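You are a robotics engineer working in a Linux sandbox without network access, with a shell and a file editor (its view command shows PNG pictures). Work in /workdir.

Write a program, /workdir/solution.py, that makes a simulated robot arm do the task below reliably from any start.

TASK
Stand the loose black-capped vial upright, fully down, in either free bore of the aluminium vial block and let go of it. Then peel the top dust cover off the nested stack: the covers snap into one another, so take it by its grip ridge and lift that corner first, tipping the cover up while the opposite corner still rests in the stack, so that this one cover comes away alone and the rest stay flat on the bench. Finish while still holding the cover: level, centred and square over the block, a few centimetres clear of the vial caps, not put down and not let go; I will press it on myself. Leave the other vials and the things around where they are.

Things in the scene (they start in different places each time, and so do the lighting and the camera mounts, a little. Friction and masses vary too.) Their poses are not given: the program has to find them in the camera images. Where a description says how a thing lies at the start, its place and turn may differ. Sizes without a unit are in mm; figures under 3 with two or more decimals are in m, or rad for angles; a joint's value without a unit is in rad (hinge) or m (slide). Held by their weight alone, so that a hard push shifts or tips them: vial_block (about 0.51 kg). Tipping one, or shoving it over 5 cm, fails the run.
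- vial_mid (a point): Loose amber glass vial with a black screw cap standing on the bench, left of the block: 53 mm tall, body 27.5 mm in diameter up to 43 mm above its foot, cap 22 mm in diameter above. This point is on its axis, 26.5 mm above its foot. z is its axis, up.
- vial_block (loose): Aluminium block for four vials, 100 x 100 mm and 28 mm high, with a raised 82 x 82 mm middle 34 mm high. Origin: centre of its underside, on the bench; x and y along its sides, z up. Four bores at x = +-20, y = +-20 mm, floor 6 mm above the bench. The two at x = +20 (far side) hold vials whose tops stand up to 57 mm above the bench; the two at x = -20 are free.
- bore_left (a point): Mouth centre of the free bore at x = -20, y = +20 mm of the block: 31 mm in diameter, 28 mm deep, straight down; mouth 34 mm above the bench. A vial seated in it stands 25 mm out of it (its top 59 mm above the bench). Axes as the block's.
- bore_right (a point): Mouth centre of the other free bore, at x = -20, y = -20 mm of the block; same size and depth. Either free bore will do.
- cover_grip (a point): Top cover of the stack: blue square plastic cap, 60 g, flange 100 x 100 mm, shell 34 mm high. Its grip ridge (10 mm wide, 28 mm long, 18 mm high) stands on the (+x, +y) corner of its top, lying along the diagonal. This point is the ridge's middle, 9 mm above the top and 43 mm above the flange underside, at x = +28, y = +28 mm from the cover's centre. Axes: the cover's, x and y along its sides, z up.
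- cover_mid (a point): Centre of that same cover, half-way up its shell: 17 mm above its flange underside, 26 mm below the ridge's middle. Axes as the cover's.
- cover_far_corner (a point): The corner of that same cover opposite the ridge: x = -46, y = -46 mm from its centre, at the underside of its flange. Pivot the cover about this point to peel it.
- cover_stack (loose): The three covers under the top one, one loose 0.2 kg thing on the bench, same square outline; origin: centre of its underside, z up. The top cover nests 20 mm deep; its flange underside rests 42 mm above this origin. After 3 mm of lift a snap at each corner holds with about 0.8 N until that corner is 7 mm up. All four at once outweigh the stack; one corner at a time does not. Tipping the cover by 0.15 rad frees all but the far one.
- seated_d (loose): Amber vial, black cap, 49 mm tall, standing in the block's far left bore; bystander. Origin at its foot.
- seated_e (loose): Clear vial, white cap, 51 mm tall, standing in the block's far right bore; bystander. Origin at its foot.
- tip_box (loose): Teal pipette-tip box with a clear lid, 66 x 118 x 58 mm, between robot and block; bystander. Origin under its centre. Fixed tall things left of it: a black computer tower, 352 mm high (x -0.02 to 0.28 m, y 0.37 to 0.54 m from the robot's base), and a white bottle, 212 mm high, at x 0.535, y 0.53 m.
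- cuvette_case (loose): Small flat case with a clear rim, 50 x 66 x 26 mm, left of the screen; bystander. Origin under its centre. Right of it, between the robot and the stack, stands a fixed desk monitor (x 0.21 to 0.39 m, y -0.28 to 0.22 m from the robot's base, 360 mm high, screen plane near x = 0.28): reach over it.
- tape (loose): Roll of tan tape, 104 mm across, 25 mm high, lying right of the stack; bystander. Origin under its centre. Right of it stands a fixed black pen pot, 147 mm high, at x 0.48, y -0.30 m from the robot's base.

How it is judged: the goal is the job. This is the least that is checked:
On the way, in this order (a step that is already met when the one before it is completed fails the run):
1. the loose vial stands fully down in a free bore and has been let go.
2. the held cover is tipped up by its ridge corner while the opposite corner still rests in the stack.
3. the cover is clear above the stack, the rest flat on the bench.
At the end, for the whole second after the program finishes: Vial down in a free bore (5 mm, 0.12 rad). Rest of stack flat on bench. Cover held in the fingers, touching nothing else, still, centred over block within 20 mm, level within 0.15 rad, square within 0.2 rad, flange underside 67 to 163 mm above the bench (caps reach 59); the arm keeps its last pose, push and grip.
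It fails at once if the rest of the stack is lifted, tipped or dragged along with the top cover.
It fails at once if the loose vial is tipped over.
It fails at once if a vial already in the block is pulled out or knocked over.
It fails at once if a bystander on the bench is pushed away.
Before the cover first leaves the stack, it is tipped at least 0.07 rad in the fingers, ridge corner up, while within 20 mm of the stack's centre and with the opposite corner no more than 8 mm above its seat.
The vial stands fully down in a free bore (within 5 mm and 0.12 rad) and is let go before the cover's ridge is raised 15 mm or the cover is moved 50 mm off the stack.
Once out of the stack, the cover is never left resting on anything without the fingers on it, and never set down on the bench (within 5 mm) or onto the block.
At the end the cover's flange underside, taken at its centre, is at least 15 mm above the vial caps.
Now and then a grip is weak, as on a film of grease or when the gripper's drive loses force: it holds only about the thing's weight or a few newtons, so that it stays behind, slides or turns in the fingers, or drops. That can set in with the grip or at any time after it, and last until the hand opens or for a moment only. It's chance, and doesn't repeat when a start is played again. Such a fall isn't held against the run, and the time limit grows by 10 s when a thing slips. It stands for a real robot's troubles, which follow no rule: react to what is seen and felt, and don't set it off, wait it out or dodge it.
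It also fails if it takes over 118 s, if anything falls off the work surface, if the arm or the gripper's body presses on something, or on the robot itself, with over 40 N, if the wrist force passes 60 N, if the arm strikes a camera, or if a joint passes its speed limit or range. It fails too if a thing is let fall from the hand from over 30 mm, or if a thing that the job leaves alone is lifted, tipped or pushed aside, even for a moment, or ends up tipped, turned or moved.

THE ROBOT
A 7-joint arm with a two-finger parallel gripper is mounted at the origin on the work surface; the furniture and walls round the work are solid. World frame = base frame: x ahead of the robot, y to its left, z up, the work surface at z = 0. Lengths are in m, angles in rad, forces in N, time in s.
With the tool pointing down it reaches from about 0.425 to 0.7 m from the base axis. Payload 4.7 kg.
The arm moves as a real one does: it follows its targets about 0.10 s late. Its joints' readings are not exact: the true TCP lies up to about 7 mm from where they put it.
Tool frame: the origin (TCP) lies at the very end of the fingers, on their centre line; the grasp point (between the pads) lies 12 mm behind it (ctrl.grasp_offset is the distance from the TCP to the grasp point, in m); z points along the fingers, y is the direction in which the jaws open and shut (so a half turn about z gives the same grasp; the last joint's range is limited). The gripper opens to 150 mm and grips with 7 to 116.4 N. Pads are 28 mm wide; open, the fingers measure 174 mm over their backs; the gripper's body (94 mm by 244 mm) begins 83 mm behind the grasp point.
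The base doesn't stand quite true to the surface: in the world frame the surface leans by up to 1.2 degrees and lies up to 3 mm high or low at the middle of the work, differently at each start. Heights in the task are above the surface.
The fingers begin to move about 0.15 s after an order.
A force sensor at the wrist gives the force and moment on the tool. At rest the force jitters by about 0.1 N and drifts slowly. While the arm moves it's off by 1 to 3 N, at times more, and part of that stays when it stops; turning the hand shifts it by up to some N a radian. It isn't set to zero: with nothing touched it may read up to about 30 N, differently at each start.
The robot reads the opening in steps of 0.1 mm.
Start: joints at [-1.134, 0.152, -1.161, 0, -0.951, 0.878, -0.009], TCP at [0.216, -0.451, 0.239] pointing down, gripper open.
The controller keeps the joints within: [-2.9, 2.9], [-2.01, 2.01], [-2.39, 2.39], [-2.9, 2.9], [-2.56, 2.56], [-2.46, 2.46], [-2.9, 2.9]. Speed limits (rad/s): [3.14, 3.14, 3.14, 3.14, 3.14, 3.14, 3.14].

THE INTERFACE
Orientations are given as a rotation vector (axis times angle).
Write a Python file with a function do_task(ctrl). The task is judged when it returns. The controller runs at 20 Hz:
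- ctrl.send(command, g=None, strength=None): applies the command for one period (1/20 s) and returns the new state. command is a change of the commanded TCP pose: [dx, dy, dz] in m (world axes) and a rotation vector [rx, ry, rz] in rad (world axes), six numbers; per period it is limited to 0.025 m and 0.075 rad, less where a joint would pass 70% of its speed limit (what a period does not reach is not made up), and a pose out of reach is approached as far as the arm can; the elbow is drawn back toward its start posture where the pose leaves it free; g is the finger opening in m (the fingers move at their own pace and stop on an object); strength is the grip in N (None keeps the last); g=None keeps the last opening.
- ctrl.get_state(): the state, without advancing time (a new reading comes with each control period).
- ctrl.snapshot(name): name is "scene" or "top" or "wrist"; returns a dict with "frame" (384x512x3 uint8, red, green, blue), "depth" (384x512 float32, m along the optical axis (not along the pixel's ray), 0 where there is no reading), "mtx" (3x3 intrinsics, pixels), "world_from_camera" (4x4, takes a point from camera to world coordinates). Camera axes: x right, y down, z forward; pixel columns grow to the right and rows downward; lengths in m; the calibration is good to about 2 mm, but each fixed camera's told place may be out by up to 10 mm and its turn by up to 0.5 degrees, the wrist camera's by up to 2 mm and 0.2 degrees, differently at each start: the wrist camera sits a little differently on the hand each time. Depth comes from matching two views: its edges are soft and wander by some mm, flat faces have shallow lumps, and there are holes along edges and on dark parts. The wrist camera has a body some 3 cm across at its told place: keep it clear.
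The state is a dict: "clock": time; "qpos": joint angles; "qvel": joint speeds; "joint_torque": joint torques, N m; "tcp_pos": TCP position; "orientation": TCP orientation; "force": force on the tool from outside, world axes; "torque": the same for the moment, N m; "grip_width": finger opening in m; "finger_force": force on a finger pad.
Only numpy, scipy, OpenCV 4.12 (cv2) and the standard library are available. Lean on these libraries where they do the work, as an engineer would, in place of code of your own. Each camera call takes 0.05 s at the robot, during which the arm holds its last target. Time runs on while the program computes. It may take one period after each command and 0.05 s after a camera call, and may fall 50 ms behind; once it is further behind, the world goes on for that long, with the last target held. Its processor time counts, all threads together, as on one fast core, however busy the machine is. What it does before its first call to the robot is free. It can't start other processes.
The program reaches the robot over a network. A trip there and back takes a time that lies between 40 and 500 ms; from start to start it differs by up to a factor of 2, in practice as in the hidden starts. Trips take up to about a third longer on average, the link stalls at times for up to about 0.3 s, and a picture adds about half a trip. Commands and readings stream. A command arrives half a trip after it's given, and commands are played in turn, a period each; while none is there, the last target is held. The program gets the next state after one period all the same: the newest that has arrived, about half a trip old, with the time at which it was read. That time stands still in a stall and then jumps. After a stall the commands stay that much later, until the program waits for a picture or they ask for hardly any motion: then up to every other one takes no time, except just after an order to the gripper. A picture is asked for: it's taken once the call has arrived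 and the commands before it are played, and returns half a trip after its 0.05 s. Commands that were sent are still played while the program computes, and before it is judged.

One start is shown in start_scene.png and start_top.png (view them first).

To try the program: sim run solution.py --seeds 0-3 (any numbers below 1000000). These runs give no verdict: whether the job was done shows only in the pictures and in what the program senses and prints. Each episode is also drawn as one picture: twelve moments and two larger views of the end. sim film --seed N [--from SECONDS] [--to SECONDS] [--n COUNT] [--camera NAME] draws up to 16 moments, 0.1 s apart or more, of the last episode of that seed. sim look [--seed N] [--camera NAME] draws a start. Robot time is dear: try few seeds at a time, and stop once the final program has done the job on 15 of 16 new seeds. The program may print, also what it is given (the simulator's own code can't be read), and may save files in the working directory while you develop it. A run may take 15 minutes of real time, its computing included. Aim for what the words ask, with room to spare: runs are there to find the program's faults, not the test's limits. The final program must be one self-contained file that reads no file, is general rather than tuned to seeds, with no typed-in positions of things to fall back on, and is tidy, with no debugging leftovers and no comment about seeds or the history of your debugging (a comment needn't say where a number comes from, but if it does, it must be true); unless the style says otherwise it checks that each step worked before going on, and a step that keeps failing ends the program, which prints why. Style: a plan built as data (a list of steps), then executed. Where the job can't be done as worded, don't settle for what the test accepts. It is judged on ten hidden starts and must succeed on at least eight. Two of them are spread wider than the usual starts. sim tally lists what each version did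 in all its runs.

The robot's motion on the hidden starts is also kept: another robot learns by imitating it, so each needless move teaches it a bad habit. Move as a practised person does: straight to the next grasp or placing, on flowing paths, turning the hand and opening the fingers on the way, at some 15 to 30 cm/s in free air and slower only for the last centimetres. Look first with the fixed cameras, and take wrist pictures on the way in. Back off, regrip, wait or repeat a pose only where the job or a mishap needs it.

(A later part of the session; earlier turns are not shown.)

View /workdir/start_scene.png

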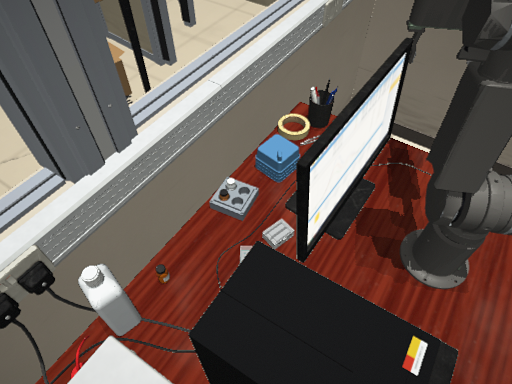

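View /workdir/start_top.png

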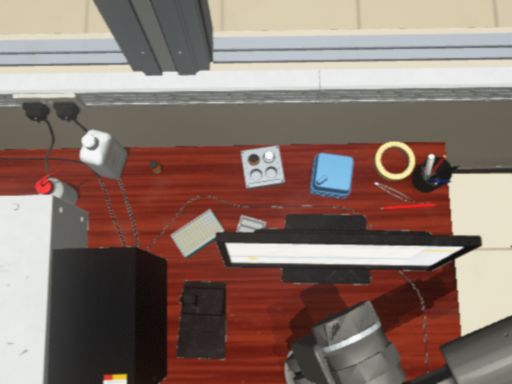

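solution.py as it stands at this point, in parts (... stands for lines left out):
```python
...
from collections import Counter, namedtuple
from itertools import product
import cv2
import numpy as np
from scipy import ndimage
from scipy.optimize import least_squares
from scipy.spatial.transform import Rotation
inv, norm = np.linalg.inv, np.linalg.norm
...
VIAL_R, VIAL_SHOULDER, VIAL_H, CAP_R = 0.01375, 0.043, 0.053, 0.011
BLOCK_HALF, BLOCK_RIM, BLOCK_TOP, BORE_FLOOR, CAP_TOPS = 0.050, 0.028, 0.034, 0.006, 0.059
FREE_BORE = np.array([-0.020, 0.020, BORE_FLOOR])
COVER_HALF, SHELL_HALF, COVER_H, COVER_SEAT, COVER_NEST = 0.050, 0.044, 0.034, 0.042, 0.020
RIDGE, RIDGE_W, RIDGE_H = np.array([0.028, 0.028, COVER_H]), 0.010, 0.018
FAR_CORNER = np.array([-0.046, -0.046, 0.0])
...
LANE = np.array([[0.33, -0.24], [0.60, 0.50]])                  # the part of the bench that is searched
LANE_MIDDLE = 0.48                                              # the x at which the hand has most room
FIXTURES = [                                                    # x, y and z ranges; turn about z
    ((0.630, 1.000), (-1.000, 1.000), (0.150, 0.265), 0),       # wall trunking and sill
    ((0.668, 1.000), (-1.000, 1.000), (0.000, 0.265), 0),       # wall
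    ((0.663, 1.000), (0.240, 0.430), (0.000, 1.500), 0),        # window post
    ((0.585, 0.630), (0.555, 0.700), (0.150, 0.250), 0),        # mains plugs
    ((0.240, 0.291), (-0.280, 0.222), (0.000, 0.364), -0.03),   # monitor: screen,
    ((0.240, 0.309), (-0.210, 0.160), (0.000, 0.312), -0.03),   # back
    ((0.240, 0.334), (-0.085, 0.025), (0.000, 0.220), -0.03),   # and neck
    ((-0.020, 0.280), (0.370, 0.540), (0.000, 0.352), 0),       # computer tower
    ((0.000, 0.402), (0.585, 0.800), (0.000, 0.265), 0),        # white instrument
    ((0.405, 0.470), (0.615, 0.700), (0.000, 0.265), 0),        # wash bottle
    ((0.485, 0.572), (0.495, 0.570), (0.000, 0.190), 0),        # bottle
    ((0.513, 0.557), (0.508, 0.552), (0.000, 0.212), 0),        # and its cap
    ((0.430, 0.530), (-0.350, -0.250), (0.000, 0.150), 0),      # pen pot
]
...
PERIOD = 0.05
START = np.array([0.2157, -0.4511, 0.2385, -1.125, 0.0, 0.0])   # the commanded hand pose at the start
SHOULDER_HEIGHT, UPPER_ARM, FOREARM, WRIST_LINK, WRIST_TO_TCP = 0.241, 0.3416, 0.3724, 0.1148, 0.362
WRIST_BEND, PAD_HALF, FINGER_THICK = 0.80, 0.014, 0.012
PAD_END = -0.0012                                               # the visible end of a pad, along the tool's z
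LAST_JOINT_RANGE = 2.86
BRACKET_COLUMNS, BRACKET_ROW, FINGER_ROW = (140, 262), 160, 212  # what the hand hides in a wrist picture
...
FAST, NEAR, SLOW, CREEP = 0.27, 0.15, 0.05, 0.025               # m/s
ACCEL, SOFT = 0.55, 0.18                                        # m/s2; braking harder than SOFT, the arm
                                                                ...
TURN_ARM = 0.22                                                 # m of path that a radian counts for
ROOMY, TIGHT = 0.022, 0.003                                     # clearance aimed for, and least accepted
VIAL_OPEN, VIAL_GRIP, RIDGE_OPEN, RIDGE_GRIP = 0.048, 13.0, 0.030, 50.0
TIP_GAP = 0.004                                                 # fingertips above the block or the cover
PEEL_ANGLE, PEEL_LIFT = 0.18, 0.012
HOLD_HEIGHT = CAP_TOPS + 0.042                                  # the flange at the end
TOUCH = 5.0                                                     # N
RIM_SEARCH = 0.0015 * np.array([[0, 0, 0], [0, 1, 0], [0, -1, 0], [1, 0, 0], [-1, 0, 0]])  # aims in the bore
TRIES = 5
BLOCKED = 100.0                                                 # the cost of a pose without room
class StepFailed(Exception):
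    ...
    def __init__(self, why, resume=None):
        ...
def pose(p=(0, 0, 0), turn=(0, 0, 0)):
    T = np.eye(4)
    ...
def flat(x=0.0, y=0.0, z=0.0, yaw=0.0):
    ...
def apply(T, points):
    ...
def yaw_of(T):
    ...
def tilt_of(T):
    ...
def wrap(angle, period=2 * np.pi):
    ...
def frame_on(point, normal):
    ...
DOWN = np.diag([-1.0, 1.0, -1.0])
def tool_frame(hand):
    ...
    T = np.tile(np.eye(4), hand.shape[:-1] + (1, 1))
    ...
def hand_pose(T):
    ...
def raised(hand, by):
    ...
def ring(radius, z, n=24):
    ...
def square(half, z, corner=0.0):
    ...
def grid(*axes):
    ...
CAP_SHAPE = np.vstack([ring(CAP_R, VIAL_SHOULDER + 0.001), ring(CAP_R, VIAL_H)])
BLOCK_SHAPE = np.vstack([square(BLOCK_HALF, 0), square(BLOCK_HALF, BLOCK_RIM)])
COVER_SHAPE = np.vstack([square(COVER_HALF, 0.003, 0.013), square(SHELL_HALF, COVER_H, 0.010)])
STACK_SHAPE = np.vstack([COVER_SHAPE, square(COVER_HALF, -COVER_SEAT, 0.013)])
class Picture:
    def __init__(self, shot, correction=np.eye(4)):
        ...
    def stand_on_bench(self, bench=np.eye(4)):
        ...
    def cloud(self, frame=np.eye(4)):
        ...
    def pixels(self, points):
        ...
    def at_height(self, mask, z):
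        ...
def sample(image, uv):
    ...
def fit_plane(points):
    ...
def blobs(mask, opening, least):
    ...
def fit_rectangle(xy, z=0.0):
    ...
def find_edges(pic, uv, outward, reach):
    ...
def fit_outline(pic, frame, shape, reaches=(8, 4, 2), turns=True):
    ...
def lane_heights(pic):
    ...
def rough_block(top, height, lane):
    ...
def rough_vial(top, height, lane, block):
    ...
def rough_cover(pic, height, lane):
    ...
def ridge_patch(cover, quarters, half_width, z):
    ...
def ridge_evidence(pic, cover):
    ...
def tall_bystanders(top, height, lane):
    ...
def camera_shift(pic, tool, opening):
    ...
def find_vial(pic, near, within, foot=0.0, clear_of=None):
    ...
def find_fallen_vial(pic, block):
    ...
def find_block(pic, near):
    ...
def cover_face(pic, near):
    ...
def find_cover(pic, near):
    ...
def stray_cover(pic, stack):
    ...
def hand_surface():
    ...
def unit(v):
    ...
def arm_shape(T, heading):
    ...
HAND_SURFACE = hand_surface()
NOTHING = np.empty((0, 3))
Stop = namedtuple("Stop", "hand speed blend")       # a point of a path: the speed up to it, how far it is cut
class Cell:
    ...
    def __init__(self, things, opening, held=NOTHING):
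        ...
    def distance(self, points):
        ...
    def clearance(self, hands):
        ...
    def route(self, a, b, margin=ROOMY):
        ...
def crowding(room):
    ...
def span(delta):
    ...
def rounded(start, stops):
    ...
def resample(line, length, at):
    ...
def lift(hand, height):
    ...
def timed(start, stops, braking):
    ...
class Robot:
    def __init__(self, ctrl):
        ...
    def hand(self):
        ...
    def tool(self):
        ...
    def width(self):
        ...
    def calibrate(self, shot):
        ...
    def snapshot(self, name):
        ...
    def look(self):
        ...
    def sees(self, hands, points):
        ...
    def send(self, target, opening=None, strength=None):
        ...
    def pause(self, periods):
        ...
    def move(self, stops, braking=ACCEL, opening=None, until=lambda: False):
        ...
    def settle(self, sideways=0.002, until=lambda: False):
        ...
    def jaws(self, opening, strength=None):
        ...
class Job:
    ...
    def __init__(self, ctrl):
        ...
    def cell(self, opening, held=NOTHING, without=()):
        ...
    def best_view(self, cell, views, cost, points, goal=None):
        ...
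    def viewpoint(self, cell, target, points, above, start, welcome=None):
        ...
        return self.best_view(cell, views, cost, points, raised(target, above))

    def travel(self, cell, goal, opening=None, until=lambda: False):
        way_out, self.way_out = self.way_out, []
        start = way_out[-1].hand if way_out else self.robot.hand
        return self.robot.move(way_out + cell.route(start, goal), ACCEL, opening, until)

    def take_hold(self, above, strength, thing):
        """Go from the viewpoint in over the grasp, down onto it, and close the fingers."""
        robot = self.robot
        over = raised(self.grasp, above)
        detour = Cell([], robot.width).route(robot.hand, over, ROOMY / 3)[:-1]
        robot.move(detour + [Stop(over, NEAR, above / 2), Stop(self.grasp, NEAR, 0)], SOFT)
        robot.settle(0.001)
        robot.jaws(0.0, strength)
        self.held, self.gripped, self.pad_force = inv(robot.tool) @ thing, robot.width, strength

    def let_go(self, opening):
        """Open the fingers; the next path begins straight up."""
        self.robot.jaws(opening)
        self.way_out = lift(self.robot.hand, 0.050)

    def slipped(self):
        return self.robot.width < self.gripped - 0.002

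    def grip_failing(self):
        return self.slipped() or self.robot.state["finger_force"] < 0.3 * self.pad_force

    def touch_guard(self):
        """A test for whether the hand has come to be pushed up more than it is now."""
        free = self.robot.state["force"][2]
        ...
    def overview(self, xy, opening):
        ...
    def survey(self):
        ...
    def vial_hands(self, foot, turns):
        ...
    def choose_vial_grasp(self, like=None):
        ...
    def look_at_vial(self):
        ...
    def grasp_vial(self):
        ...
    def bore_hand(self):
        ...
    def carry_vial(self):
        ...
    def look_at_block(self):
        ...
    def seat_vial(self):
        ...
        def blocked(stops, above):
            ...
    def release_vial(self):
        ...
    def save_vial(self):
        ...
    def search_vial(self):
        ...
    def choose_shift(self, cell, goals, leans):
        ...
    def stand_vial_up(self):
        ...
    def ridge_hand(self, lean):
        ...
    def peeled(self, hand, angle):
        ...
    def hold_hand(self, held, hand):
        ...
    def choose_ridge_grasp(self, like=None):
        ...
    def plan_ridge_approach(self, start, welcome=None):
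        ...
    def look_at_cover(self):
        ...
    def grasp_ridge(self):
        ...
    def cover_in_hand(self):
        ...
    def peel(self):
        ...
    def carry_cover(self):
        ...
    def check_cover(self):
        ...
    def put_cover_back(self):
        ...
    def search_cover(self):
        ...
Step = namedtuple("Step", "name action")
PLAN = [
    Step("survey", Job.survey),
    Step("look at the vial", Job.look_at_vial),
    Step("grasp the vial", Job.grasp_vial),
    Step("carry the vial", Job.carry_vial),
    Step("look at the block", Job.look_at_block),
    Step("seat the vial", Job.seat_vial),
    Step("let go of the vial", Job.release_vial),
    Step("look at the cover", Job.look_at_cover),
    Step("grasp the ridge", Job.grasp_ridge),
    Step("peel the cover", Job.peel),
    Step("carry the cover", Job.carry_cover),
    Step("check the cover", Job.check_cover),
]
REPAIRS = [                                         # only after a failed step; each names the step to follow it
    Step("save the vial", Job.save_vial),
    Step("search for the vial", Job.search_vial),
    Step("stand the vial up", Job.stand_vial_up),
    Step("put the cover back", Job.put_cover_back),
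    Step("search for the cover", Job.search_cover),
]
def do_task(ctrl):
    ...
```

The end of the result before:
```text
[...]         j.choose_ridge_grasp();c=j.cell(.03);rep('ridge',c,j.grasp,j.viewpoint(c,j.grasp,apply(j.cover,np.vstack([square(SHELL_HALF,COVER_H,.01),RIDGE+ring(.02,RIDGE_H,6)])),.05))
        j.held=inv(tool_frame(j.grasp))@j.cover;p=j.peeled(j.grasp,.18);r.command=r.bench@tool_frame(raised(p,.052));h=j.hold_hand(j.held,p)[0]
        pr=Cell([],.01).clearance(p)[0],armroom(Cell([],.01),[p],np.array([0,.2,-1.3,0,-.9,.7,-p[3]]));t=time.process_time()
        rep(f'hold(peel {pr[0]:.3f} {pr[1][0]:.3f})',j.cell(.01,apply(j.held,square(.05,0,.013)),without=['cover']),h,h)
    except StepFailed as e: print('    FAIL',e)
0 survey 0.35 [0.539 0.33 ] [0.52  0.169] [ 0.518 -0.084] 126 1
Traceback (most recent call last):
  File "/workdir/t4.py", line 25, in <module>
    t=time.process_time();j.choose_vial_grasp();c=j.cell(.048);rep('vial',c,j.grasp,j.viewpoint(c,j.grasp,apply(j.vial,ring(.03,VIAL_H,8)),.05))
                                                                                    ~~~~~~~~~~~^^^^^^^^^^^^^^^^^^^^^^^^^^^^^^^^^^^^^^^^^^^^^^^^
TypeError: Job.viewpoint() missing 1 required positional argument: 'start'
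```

```bash
cd /workdir && sim run solution.py --seeds 112-115 2>&1 | tail -60
python3 - <<'E'
import cv2,glob,numpy as np
for k,seeds in enumerate([range(100,108),range(108,116)]):
    rows=[]
    for s in seeds:
        im=cv2.imread(glob.glob(f'pics/film_*_{s}.png')[0])
        def cell(i): 
            r,c=divmod(i,4); return im[r*225:(r+1)*225,c*300:(c+1)*300]
        crop=lambda x: cv2.resize(x[30:170,80:230],(240,225),interpolation=cv2.INTER_CUBIC)
        row=np.hstack([crop(cell(0)),crop(cell(8)),crop(cell(11)),cv2.resize(im[675:,:600],(300,225)),cv2.resize(im[675:,600:],(300,225))])
        cv2.putText(row,str(s),(3,20),0,.7,(0,255,255),2);rows.append(row)
    cv2.imwrite(f'pics/mont{k}.png',np.vstack(rows))
E
```

```text
seed 112: ran (37.93 s, 0.36 s of it while the program computed)
  peaks (forces smoothed over 0.04 s; joint_speed as a share of its limit): {'wrist_N': 14.39, 'joint_speed': 0.4}
  printed:
    'peel the cover': the ridge is slipping; going on with 'put the cover back'.
    The cover is 44 mm above the caps, 2 mm off centre, 0.00 rad off level and 0.01 rad off square.
    Done: the vial is in the block and the cover is held over it.
seed 113: ran (34.52 s, 0.48 s of it while the program computed)
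  peaks (forces smoothed over 0.04 s; joint_speed as a share of its limit): {'wrist_N': 16.95, 'joint_speed': 0.29}
  printed:
    'peel the cover': the ridge is slipping; going on with 'put the cover back'.
    The cover is 46 mm above the caps, 2 mm off centre, 0.00 rad off level and 0.00 rad off square.
    Done: the vial is in the block and the cover is held over it.
seed 114: ran (31.38 s, 0.33 s of it while the program computed)
  peaks (forces smoothed over 0.04 s; joint_speed as a share of its limit): {'wrist_N': 14.6, 'joint_speed': 0.28}
  printed:
    The cover is 45 mm above the caps, 2 mm off centre, 0.00 rad off level and 0.00 rad off square.
    Done: the vial is in the block and the cover is held over it.
seed 115: ran (30.2 s, 0.38 s of it while the program computed)
  peaks (forces smoothed over 0.04 s; joint_speed as a share of its limit): {'wrist_N': 14.93, 'joint_speed': 0.22}
  printed:
    The cover is 45 mm above the caps, 3 mm off centre, 0.00 rad off level and 0.01 rad off square.
    Done: the vial is in the block and the cover is held over it.
seed 112 drawn, picture: /workdir/pics/film_64_112.png
seed 113 drawn, picture: /workdir/pics/film_64_113.png
seed 114 drawn, picture: /workdir/pics/film_64_114.png
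seed 115 drawn, picture: /workdir/pics/film_64_115.png
4 run
```

View /workdir/pics/mont0.png

View /workdir/pics/mont1.png

```bash
cd /workdir && sim film --seed 112 --from 21 --to 36 --n 16 --camera wrist; sim film --seed 113 --from 20 --to 32 --n 16 --camera wrist; grep -n "slipping" -B45 -A40 solution.py | sed -n 1,170p
```

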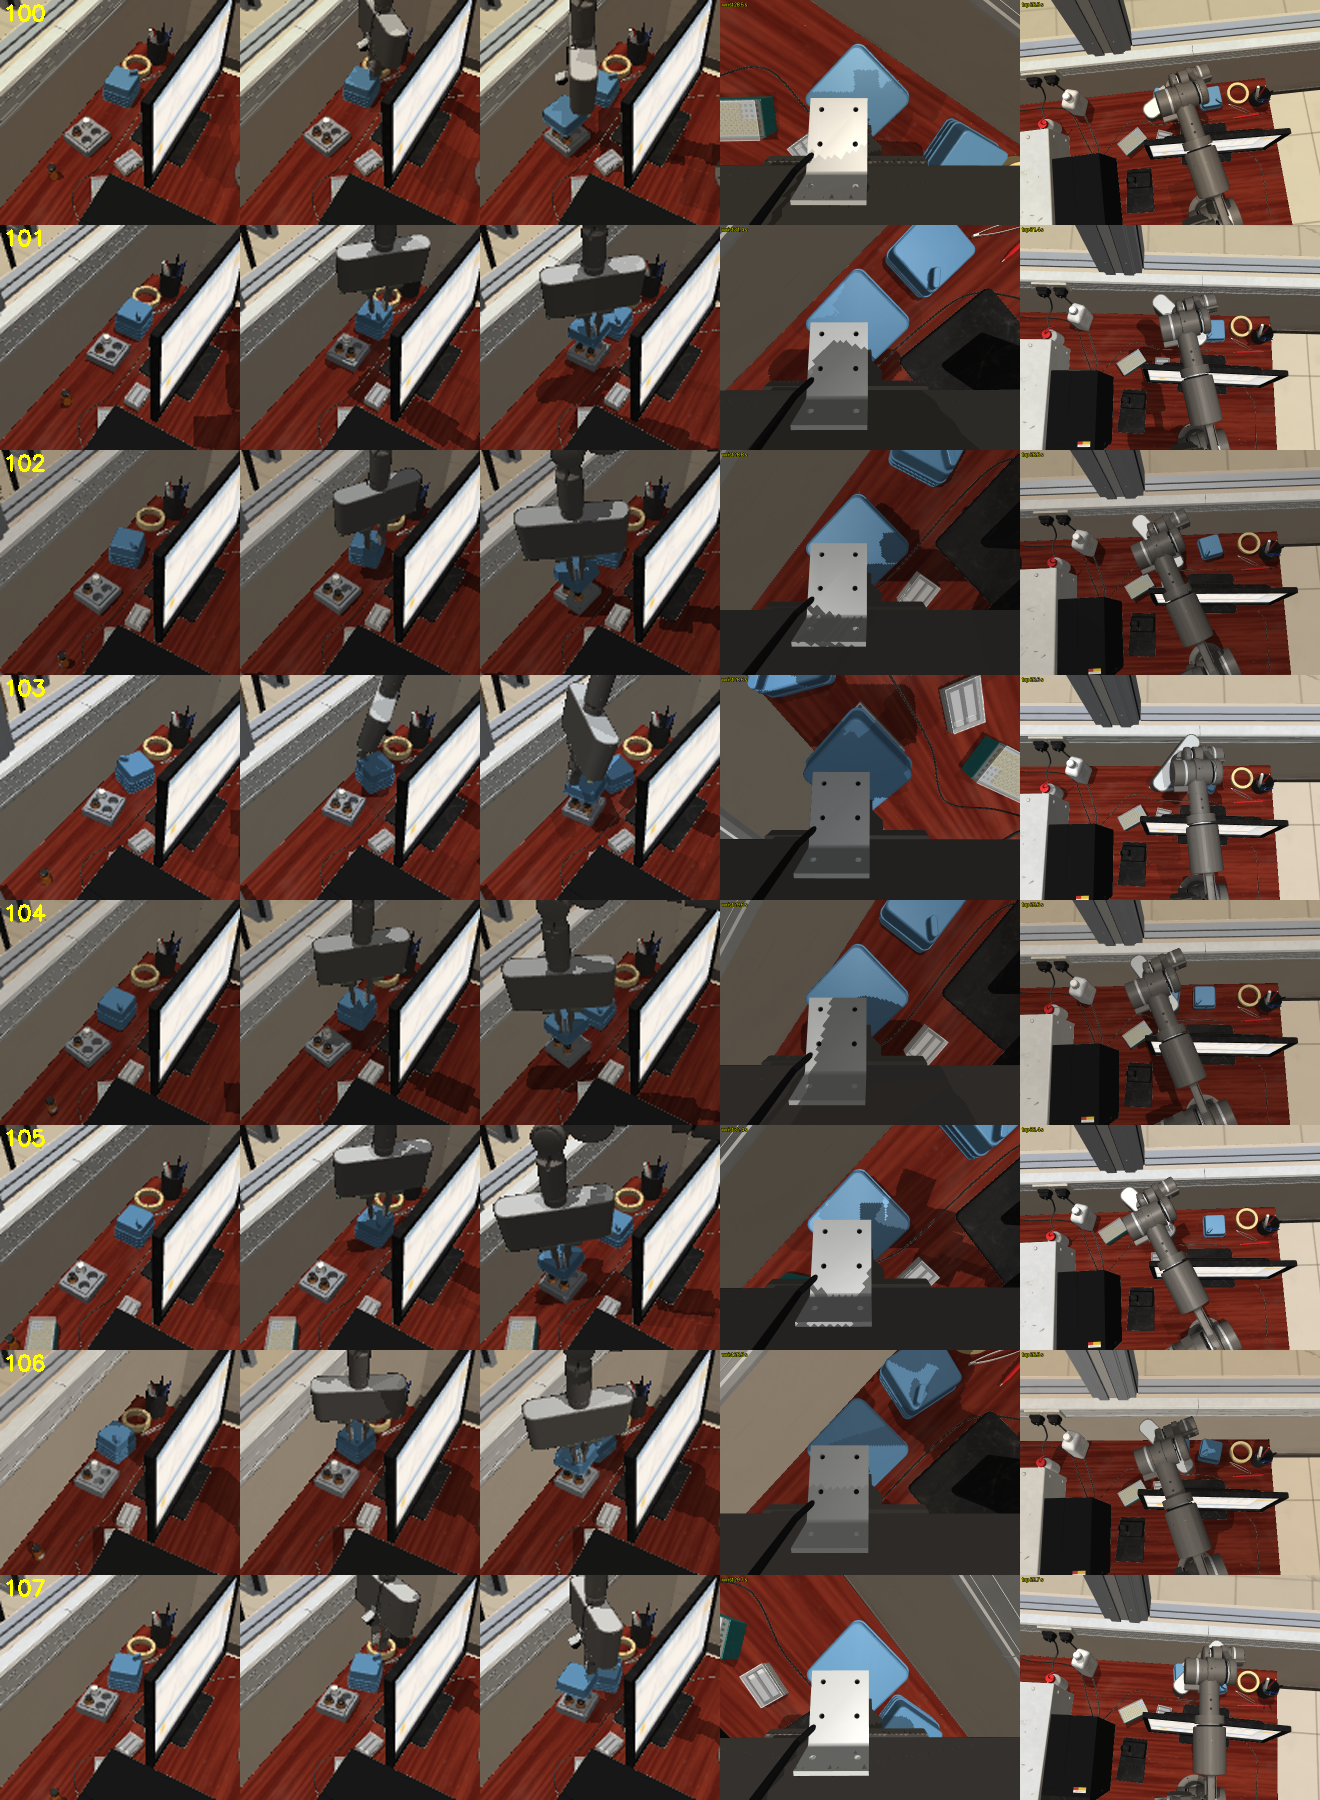

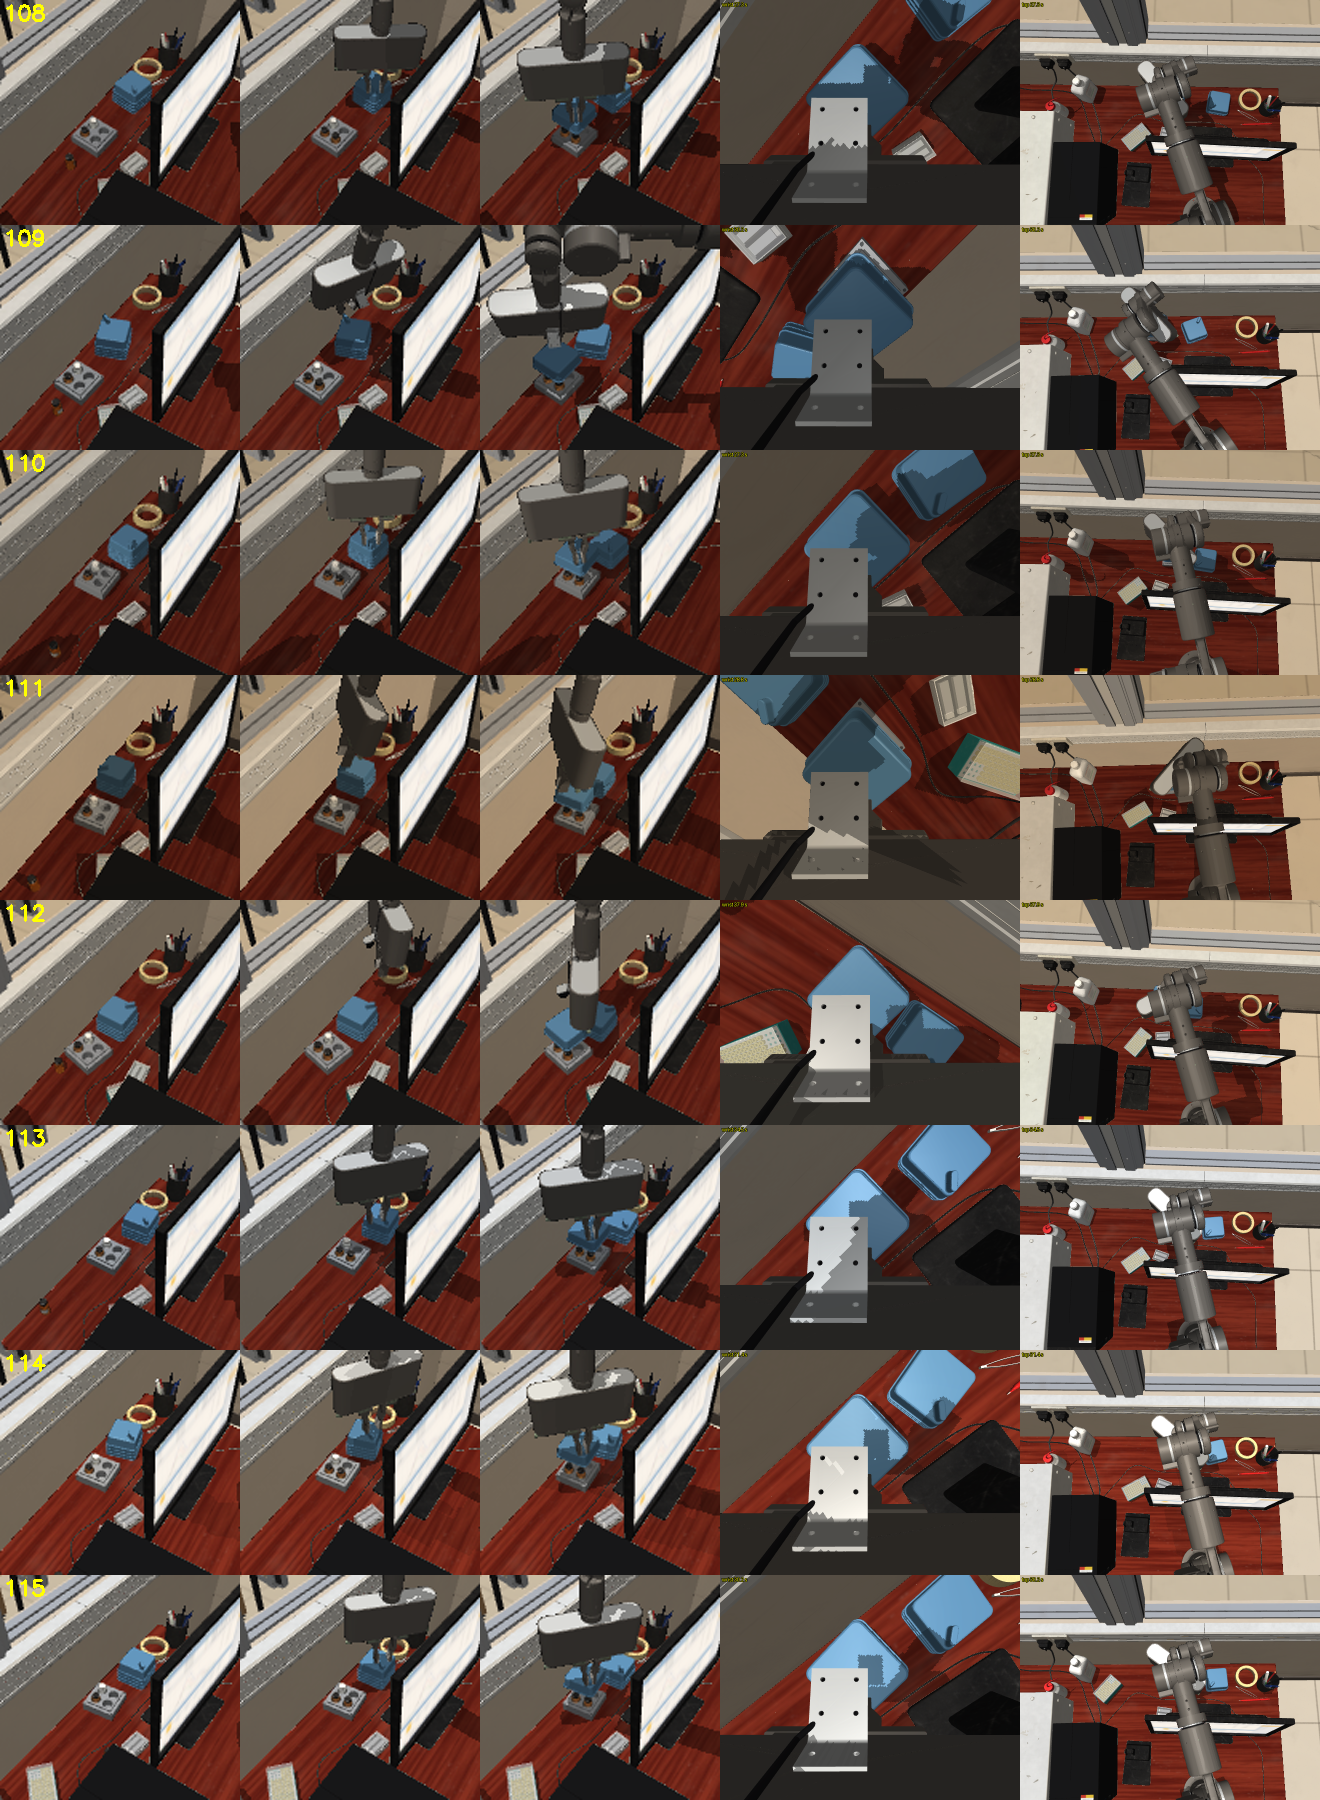

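```text
picture: /workdir/pics/part_2_112.png
picture: /workdir/pics/part_3_113.png
829-            cost += abs(turns - like[3:5]) @ [2, 5]
830-            if cost.min() >= BLOCKED:
831-                raise StepFailed("there is no room for the hand at the vial")
832-        self.grasp = hands[cost.argmin()]
833-
834-    def look_at_vial(self):
835-        robot = self.robot
836-        self.choose_vial_grasp()
837-        cell, around = self.cell(VIAL_OPEN), apply(self.vial, ring(0.030, VIAL_H, 8))
838-        self.travel(cell, self.viewpoint(cell, self.grasp, around, 0.05, robot.hand), VIAL_OPEN)
839-        pic = robot.look()
840-        vial, share = find_vial(pic, self.vial, 0.035), 0
841-        if vial is not None:
842-            vial, share = fit_outline(pic, flat(*vial[:2, 3]), CAP_SHAPE, (4, 3, 2), turns=False)
843-        if share < 0.45:
844-            raise StepFailed("the wrist camera does not find the vial", "search for the vial")
845-        if self.held is None:                                       # the rough layout is all off by much the same
846-            shift = pose(vial[:3, 3] - self.vial[:3, 3])
847-            self.block, self.stack, self.cover = shift @ self.block, shift @ self.stack, shift @ self.cover
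848-            self.bystanders = [(shift @ frame, half) for frame, half in self.bystanders]
849-        self.vial = vial
850-        self.choose_vial_grasp(like=self.grasp)
851-
852-    def grasp_vial(self):
853-        self.take_hold(0.048, VIAL_GRIP, self.vial)
854-        if not 2 * CAP_R - 0.002 < self.gripped < 2 * VIAL_R + 0.002 or self.grip_failing():
855-            self.let_go(VIAL_OPEN)
856-            raise StepFailed("the fingers have no firm hold of the vial", "look at the vial")
857-        self.held[1, 3] -= apply(self.held, [0, 0, VIAL_SHOULDER])[1]   # the jaws have centred it
858-        self.way_out = lift(self.grasp, 0.055)
859-
860-    def bore_hand(self):
861-        """The hand pose that stands the held vial on the floor of the bore, as far as the fingertips allow."""
862-        foot = apply(self.block, FREE_BORE + RIM_SEARCH[self.rim_touches % len(RIM_SEARCH)])
863-        turn = flat(yaw=yaw_of(self.block) - hand_pose(inv(self.held))[3])
864-        hand = hand_pose(pose(foot) @ turn @ inv(self.held))
865-        hand[2] = max(hand[2] - 0.0005, BLOCK_TOP + 0.75 * TIP_GAP + PAD_HALF * abs(np.sin(hand[4])))
866-        return hand
867-
868-    def carry_vial(self):
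869-        robot = self.robot
870-        cell = self.cell(2 * VIAL_R, apply(self.held, ring(VIAL_R, 0, 6)), without=["vial"])
871-        corners = apply(self.block, square(BLOCK_HALF, BLOCK_RIM))
872-        view = self.viewpoint(cell, self.bore_hand(), corners, 0.06, robot.hand)
873-        if self.travel(cell, view, until=self.grip_failing):
874:            raise StepFailed("the vial is slipping", "save the vial")
875-
876-    def look_at_block(self):
877-        pic = self.robot.look()
878-        if self.slipped():
879:            raise StepFailed("the vial is slipping", "save the vial")
880-        block, share = find_block(pic, self.block)
881-        if share < 0.5:
882-            raise StepFailed("the wrist camera does not find the block", "carry the vial")
883-        self.block = block
884-
885-    def seat_vial(self):
886-        robot, seated, depth = self.robot, self.bore_hand(), BLOCK_TOP - BORE_FLOOR
887-        high, hover = raised(seated, depth + 0.028), raised(seated, depth + 0.004)
888-        over = [Stop(hover, NEAR, 0)]
889-        if norm(robot.hand[:2] - seated[:2]) > 0.005:
890-            over.insert(0, Stop(high, NEAR, 0.018))
891-        if robot.move(over, SOFT, until=self.slipped) or robot.settle(0.0006, until=self.slipped):
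892:            raise StepFailed("the vial is slipping", "save the vial")
893-        touches = self.touch_guard()
894-
895-        def blocked(stops, above):
896-            touched = robot.move(stops, SOFT, until=touches) or robot.settle(until=touches)
897-            return touched and robot.tool[2, 3] > seated[2] + above
898-
899-        if blocked([Stop(raised(seated, depth - 0.008), CREEP, 0.001), Stop(seated, SLOW, 0)], depth / 2):
900-            robot.settle(until=lambda: not touches())               # a vial that only grazed the rim slides in
901-            if touches() or blocked([Stop(seated, CREEP, 0)], 0.005):
902-                self.rim_touches += 1
903-                robot.move([Stop(hover, SLOW, 0)], SOFT)
904-                raise StepFailed("the vial caught on the rim of the bore", "seat the vial")
905-        self.vial = self.block @ pose(FREE_BORE)
906-
907-    def release_vial(self):
908-        """Let go, and look at the vial from the viewpoint for the cover or from a place on the way there."""
909-        robot = self.robot
910-        self.let_go(0.040)
911-        start, cell = self.way_out[-1].hand, self.cell(0.040)
912-        cap = apply(self.vial, ring(CAP_R + 0.003, VIAL_H, 8))
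913-        self.plan_ridge_approach(start, welcome=cap)
914-        view = self.view
915-        if not robot.sees([view], cap)[0]:
916-            ways = grid(np.linspace(0, 0.9, 10),                    # how far along, and how far off in x, y and z
917-                        np.arange(-0.1, 0.041, 0.02), np.arange(-0.06, 0.1, 0.03), (0, 0.03, 0.06, 0.1))
918-            views = start + ways[:, :1] * (view - start) + np.c_[ways[:, 1:], np.zeros((len(ways), 3))]
919-            view = self.best_view(cell, views, span(views - start) + span(view - views), cap)
920-        self.travel(cell, view)
921-        vial = find_vial(robot.look(), self.vial, 0.011, BORE_FLOOR)
922-        if vial is None or vial[2, 3] > BORE_FLOOR + 0.004:
923-            raise StepFailed("the vial is not fully down in the bore", "search for the vial")
924-
925-    def save_vial(self):
926-        """After a slip: fetch the vial anew, set it back for a fresh grip, or carry on if the bore is nearer."""
927-        robot = self.robot
928-        robot.settle(0.005)
929-        back, ahead = (norm(robot.hand[:2] - place[:2]) for place in (self.grasp, apply(self.block, FREE_BORE)))
930-        if robot.width < CAP_R:
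931-            return "look at the vial" if back < 0.05 else "search for the vial"
932-        sunk = VIAL_SHOULDER + 0.002 - inv(self.held)[2, 3] if self.slipped() else 0
--
1047-        outline = np.vstack([square(SHELL_HALF, COVER_H, 0.01), RIDGE + ring(0.02, RIDGE_H, 6)])
1048-        self.view = self.viewpoint(self.cell(RIDGE_OPEN), self.grasp, apply(self.cover, outline), 0.05, start, welcome)
1049-
1050-    def look_at_cover(self):
1051-        robot = self.robot
1052-        if self.view is None:
1053-            self.plan_ridge_approach(robot.hand)
1054-        view, self.view = self.view, None
1055-        if self.way_out or span(view - robot.hand) > 0.008:
1056-            self.travel(self.cell(RIDGE_OPEN), view, RIDGE_OPEN)
1057-        cover = find_cover(robot.look(), self.cover)
1058-        if cover is None:
1059-            raise StepFailed("the wrist camera does not find the cover", "search for the cover")
1060-        turned = abs(wrap(yaw_of(cover) - yaw_of(self.cover))) > np.pi / 4
1061-        self.cover = cover
1062-        if self.in_stack and tilt_of(cover) < 0.035:
1063-            self.stack = flat(*cover[:2, 3], 0, yaw_of(cover))
1064-        if turned:
1065-            raise StepFailed("the ridge is on another corner", "look at the cover")
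1066-        self.choose_ridge_grasp(like=self.grasp)
1067-
1068-    def grasp_ridge(self):
1069-        self.take_hold(0.042, RIDGE_GRIP, self.cover)
1070-        if abs(self.gripped - RIDGE_W) > 0.003 or self.grip_failing():
1071-            self.let_go(RIDGE_OPEN)
1072-            raise StepFailed("the fingers have no firm hold of the ridge", "look at the cover")
1073-
1074-    def cover_in_hand(self):
1075-        """Where the wrist camera shows the held cover, and how it has moved in the fingers; None if lost."""
1076-        pic = self.robot.look()
1077-        expected = pic.T @ inv(self.robot.camera) @ self.held
1078-        cover = None if self.slipped() else cover_face(pic, expected)
1079-        if cover is None:
1080-            return None, None
1081-        pinched = RIDGE + [0, 0, RIDGE_H / 2]                       # it turns about this point
1082-        cover = cover @ flat(*(apply(inv(cover) @ expected, pinched) - pinched)[:2])
1083-        return cover, inv(expected) @ cover
1084-
1085-    def peel(self):
1086-        """Tip the cover about its far corner, then lift that corner just past its snap."""
1087-        robot = self.robot
1088-        angle = max(PEEL_ANGLE - tilt_of(self.cover), 0.05)
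1089-        arc = [self.peeled(self.grasp, a) for a in np.linspace(0, angle, 7)[1:]] if self.in_stack else []
1090-        up = raised(arc[-1] if arc else self.grasp, PEEL_LIFT)
1091-        if robot.move([Stop(hand, CREEP, 0.004) for hand in arc] + [Stop(up, SLOW, 0)], SOFT, until=self.grip_failing):
1092:            raise StepFailed("the ridge is slipping", "put the cover back")
1093-        cover, moved = self.cover_in_hand()
1094-        if cover is None or self.grip_failing() or tilt_of(moved) > 0.06 or apply(moved, FAR_CORNER)[2] < -0.005:
1095-            raise StepFailed("the cover did not follow the fingers", "put the cover back")
1096-        self.held, self.in_stack = self.held @ moved, False
1097-        self.way_out = lift(robot.hand, 0.042)
1098-
1099-    def carry_cover(self):
1100-        robot = self.robot
1101-        cell = self.cell(RIDGE_W, apply(self.held, square(COVER_HALF, 0, 0.013)), without=["cover"])
1102-        hold, cost = self.hold_hand(self.held, robot.hand)
1103-        if cost >= BLOCKED:
1104-            raise StepFailed("there is no room for the hand to hold the cover level over the block")
1105-        if self.travel(cell, hold, until=self.slipped):
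1106-            raise StepFailed("the cover has slipped out", "search for the cover")
1107-
1108-    def check_cover(self):
1109-        robot = self.robot
1110-        cover, moved = self.cover_in_hand()
1111-        if cover is None:
```

View /workdir/pics/part_2_112.png

View /workdir/pics/part_3_113.png

```bash
cd /workdir && grep -n "def grip_failing" -A14 solution.py; grep -n "def slipped" -A8 solution.py; grep -n "def take_hold" -A28 solution.py; grep -n "_GRIP" solution.py | head; sed -n '1108,$p' solution.py; sim tally
```

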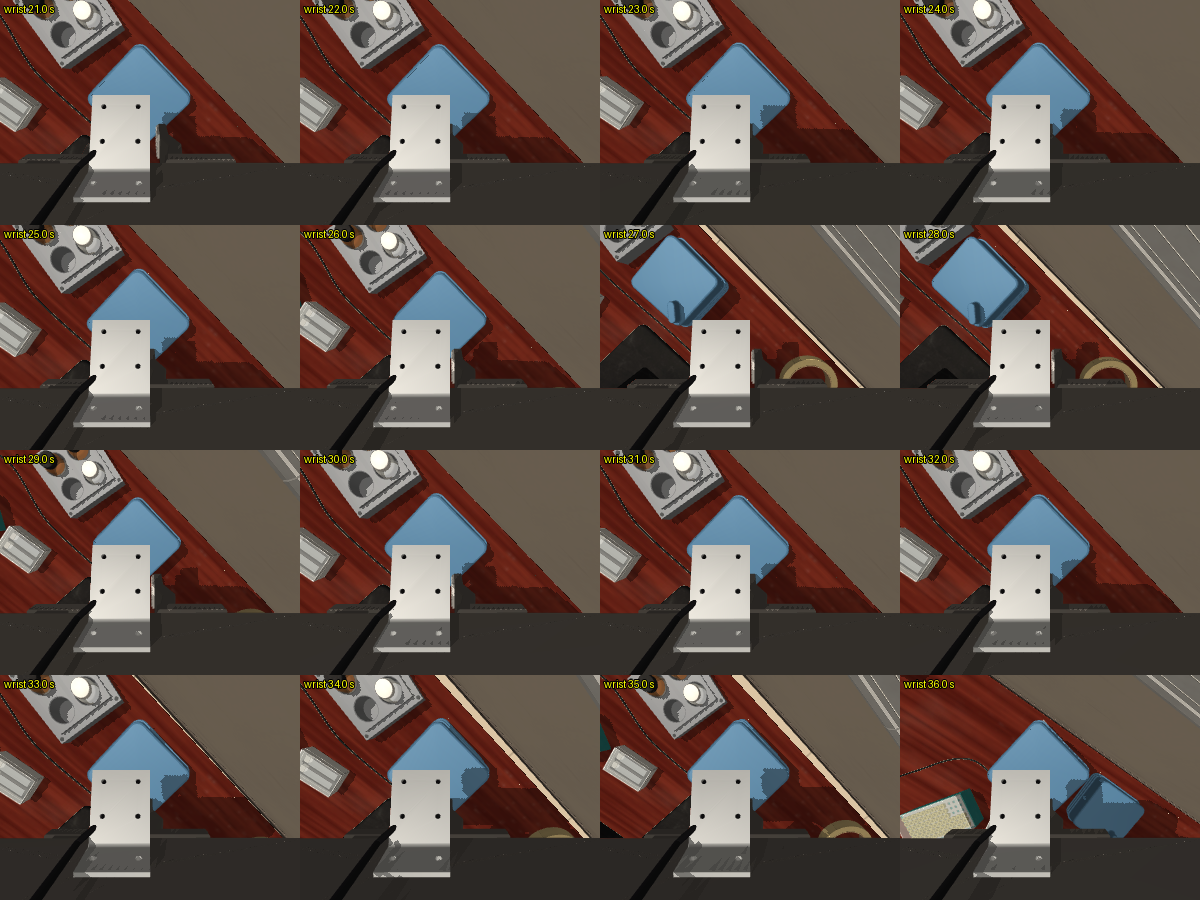

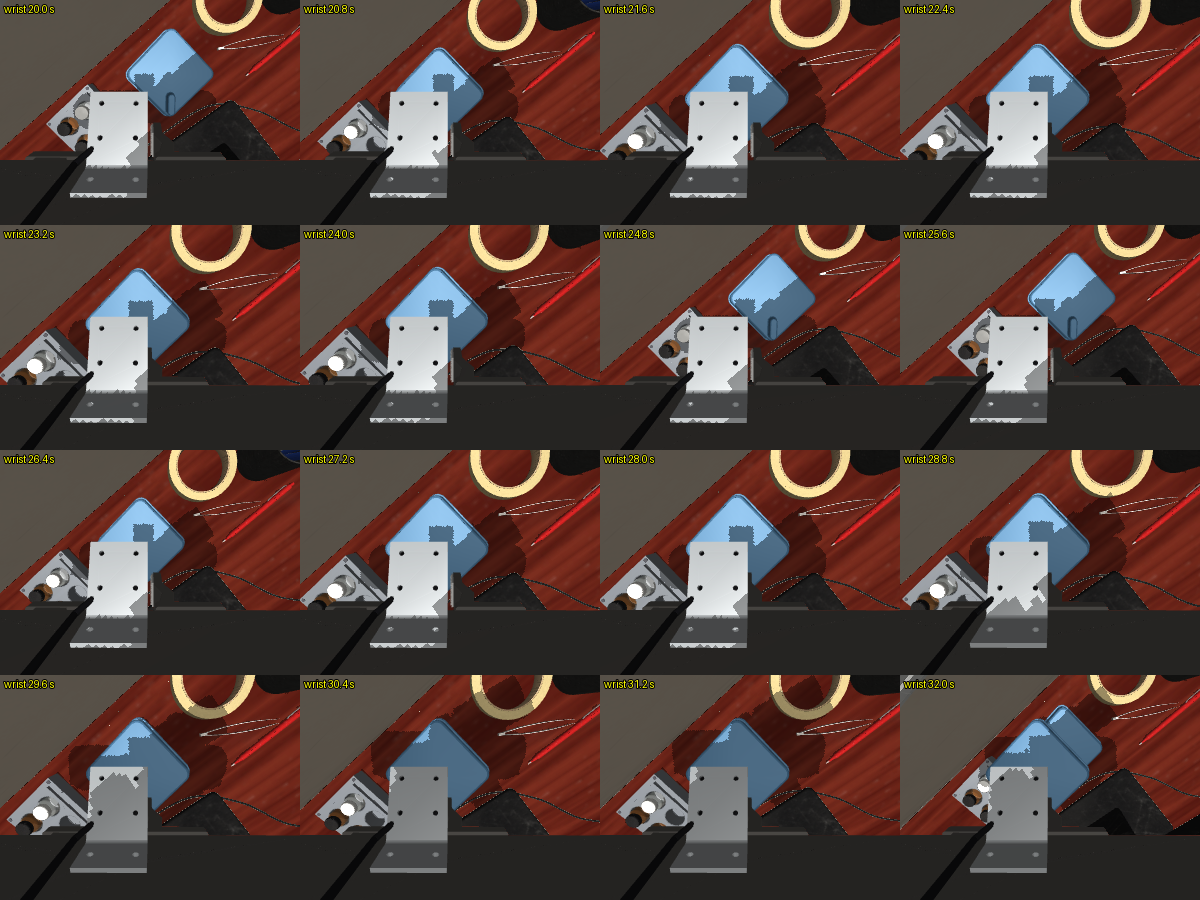

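```text
763:    def grip_failing(self):
764-        return self.slipped() or self.robot.state["finger_force"] < 0.3 * self.pad_force
765-
766-    def touch_guard(self):
767-        """A test for whether the hand has come to be pushed up more than it is now."""
768-        free = self.robot.state["force"][2]
769-        return lambda: self.robot.state["force"][2] > free + TOUCH
770-
771-    def overview(self, xy, opening):
772-        """A wrist picture from high up of the bench round a place."""
773-        robot = self.robot
774-        centre, cell = np.r_[min(xy[0], LANE_MIDDLE + 0.01), xy[1], 0], self.cell(opening)
775-        self.way_out = self.way_out or lift(robot.hand, 0.030)
776-        target = np.r_[centre + [0, 0, 0.12], robot.hand[3], 0, 0]
777-        self.travel(cell, self.viewpoint(cell, target, centre + ring(0.10, 0.03, 8), 0.05, robot.hand), opening)
760:    def slipped(self):
761-        return self.robot.width < self.gripped - 0.002
762-
763-    def grip_failing(self):
764-        return self.slipped() or self.robot.state["finger_force"] < 0.3 * self.pad_force
765-
766-    def touch_guard(self):
767-        """A test for whether the hand has come to be pushed up more than it is now."""
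768-        free = self.robot.state["force"][2]
745:    def take_hold(self, above, strength, thing):
746-        """Go from the viewpoint in over the grasp, down onto it, and close the fingers."""
747-        robot = self.robot
748-        over = raised(self.grasp, above)
749-        detour = Cell([], robot.width).route(robot.hand, over, ROOMY / 3)[:-1]
750-        robot.move(detour + [Stop(over, NEAR, above / 2), Stop(self.grasp, NEAR, 0)], SOFT)
751-        robot.settle(0.001)
752-        robot.jaws(0.0, strength)
753-        self.held, self.gripped, self.pad_force = inv(robot.tool) @ thing, robot.width, strength
754-
755-    def let_go(self, opening):
756-        """Open the fingers; the next path begins straight up."""
757-        self.robot.jaws(opening)
758-        self.way_out = lift(self.robot.hand, 0.050)
759-
760-    def slipped(self):
761-        return self.robot.width < self.gripped - 0.002
762-
763-    def grip_failing(self):
764-        return self.slipped() or self.robot.state["finger_force"] < 0.3 * self.pad_force
765-
766-    def touch_guard(self):
767-        """A test for whether the hand has come to be pushed up more than it is now."""
768-        free = self.robot.state["force"][2]
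769-        return lambda: self.robot.state["force"][2] > free + TOUCH
770-
771-    def overview(self, xy, opening):
772-        """A wrist picture from high up of the bench round a place."""
773-        robot = self.robot
65:VIAL_OPEN, VIAL_GRIP, RIDGE_OPEN, RIDGE_GRIP = 0.048, 13.0, 0.030, 50.0
853:        self.take_hold(0.048, VIAL_GRIP, self.vial)
993:        self.take_hold(0.035, VIAL_GRIP, self.fallen)
1069:        self.take_hold(0.042, RIDGE_GRIP, self.cover)
1120:            robot.send(robot.command, 0.0, 2 * RIDGE_GRIP)
1130:            robot.send(robot.command, 0.0, VIAL_GRIP)               # lightly, so that it gives before it presses
    def check_cover(self):
        robot = self.robot
        cover, moved = self.cover_in_hand()
        if cover is None:
            raise StepFailed("the cover has slipped out", "search for the cover")
        fitted, share = fit_outline(robot.look(), cover, COVER_SHAPE, (12, 6, 3, 2))
        if share > 0.35:
            moved, cover = moved @ inv(cover) @ fitted, fitted
        over = inv(self.block) @ cover
        skew, high = wrap(yaw_of(over), np.pi / 2), over[2, 3] - HOLD_HEIGHT
        if tilt_of(over) > 0.06 or norm(over[:2, 3]) > 0.010 or abs(skew) > 0.12 or not -0.012 < high < 0.025:
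            self.held = self.held @ moved
            robot.send(robot.command, 0.0, 2 * RIDGE_GRIP)
            raise StepFailed("the cover has turned in the fingers", "carry the cover")
        print(f"The cover is {1000 * (over[2, 3] - CAP_TOPS):.0f} mm above the caps, {1000 * norm(over[:2, 3]):.0f} mm "
              f"off centre, {tilt_of(over):.2f} rad off level and {abs(skew):.2f} rad off square.")

    def put_cover_back(self):
        """After a slip, before the cover has come away: lower it to where it lay, for a fresh grip."""
        robot = self.robot
        robot.settle(0.005)
        if not self.slipped():
            robot.send(robot.command, 0.0, VIAL_GRIP)               # lightly, so that it gives before it presses
            robot.move([Stop(self.grasp, CREEP, 0)], SOFT, until=self.slipped)
            robot.settle()
        self.let_go(RIDGE_OPEN)
        return "look at the cover"

    def search_cover(self):
        """Find a lost cover, wherever it has come to lie."""
        place = self.stack if self.in_stack else self.robot.tool @ self.held
        cover = stray_cover(self.overview(place[:2, 3], RIDGE_OPEN), self.stack)
        cover = None if cover is None else find_cover(self.robot.look(), cover)
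        if cover is None or tilt_of(cover) > 0.6:
            raise StepFailed("the cover is not to be seen with its ridge up")
        self.cover, self.view = cover, None
        self.in_stack = norm(apply(inv(self.stack), cover[:3, 3]) - [0, 0, COVER_SEAT]) < 0.020
        return "look at the cover"


# ---------------------------------------------------------------- the plan
Step = namedtuple("Step", "name action")
PLAN = [
    Step("survey", Job.survey),
    Step("look at the vial", Job.look_at_vial),
    Step("grasp the vial", Job.grasp_vial),
    Step("carry the vial", Job.carry_vial),
    Step("look at the block", Job.look_at_block),
    Step("seat the vial", Job.seat_vial),
    Step("let go of the vial", Job.release_vial),
    Step("look at the cover", Job.look_at_cover),
    Step("grasp the ridge", Job.grasp_ridge),
    Step("peel the cover", Job.peel),
    Step("carry the cover", Job.carry_cover),
    Step("check the cover", Job.check_cover),
]
REPAIRS = [                                         # only after a failed step; each names the step to follow it
    Step("save the vial", Job.save_vial),
    Step("search for the vial", Job.search_vial),
    Step("stand the vial up", Job.stand_vial_up),
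    Step("put the cover back", Job.put_cover_back),
    Step("search for the cover", Job.search_cover),
]


def do_task(ctrl):
    job, failures = Job(ctrl), Counter()
    actions = dict(PLAN + REPAIRS)
    after = {step.name: following.name for step, following in zip(PLAN, PLAN[1:])}
    name = PLAN[0].name
    while name is not None:
        try:
            name = actions[name](job) or after.get(name)
        except StepFailed as trouble:
            failures[name] += 1
            if trouble.resume is None or failures[name] >= TRIES:
                print(f"Stopped at '{name}': {trouble}.")
                return
            print(f"'{name}': {trouble}; going on with '{trouble.resume}'.")
            name = trouble.resume
    print("Done: the vial is in the block and the cover is held over it.")
version 1, grab.py: 28 runs, on seeds 0-27; peak wrist force 5 N, highest fall 0 mm, largest shift of a thing to be left alone 0 mm
version 2, explore.py: 1 runs, on seeds 0; peak wrist force 10 N, highest fall 0 mm, largest shift of a thing to be left alone 0 mm
version 3, dev.py: 1 runs, on seeds 0; peak wrist force 15 N, highest fall 0 mm, largest shift of a thing to be left alone 5 mm
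version 4, dev.py: 3 runs, on seeds 3-4,6; peak wrist force 18 N, highest fall 0 mm, largest shift of a thing to be left alone 4 mm
version 5, dev.py: 6 runs, on seeds 4,9,17,19-20,23; peak wrist force 16 N, highest fall 0 mm, largest shift of a thing to be left alone 3 mm
version 6, dev.py: 4 runs, on seeds 8-9,14,23; peak wrist force 14 N, highest fall 0 mm, largest shift of a thing to be left alone 3 mm
version 7, dev.py: 1 runs, on seeds 23; peak wrist force 7 N, highest fall 0 mm, largest shift of a thing to be left alone 0 mm
version 8, dev.py: 1 runs, on seeds 7; peak wrist force 14 N, highest fall 72 mm, largest shift of a thing to be left alone 3 mm
version 9, dev.py: 1 runs, on seeds 10; peak wrist force 11 N, highest fall 39 mm, largest shift of a thing to be left alone 0 mm
version 10, dev.py: 1 runs, on seeds 10; peak wrist force 17 N, highest fall 47 mm, largest shift of a thing to be left alone 0 mm
version 11, dev.py: 1 runs, on seeds 23; peak wrist force 27 N, highest fall 0 mm, largest shift of a thing to be left alone 1 mm
version 12, solution.py as it stands: 16 runs, on seeds 100-115; peak wrist force 17 N, highest fall 0 mm, largest shift of a thing to be left alone 4 mm
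```

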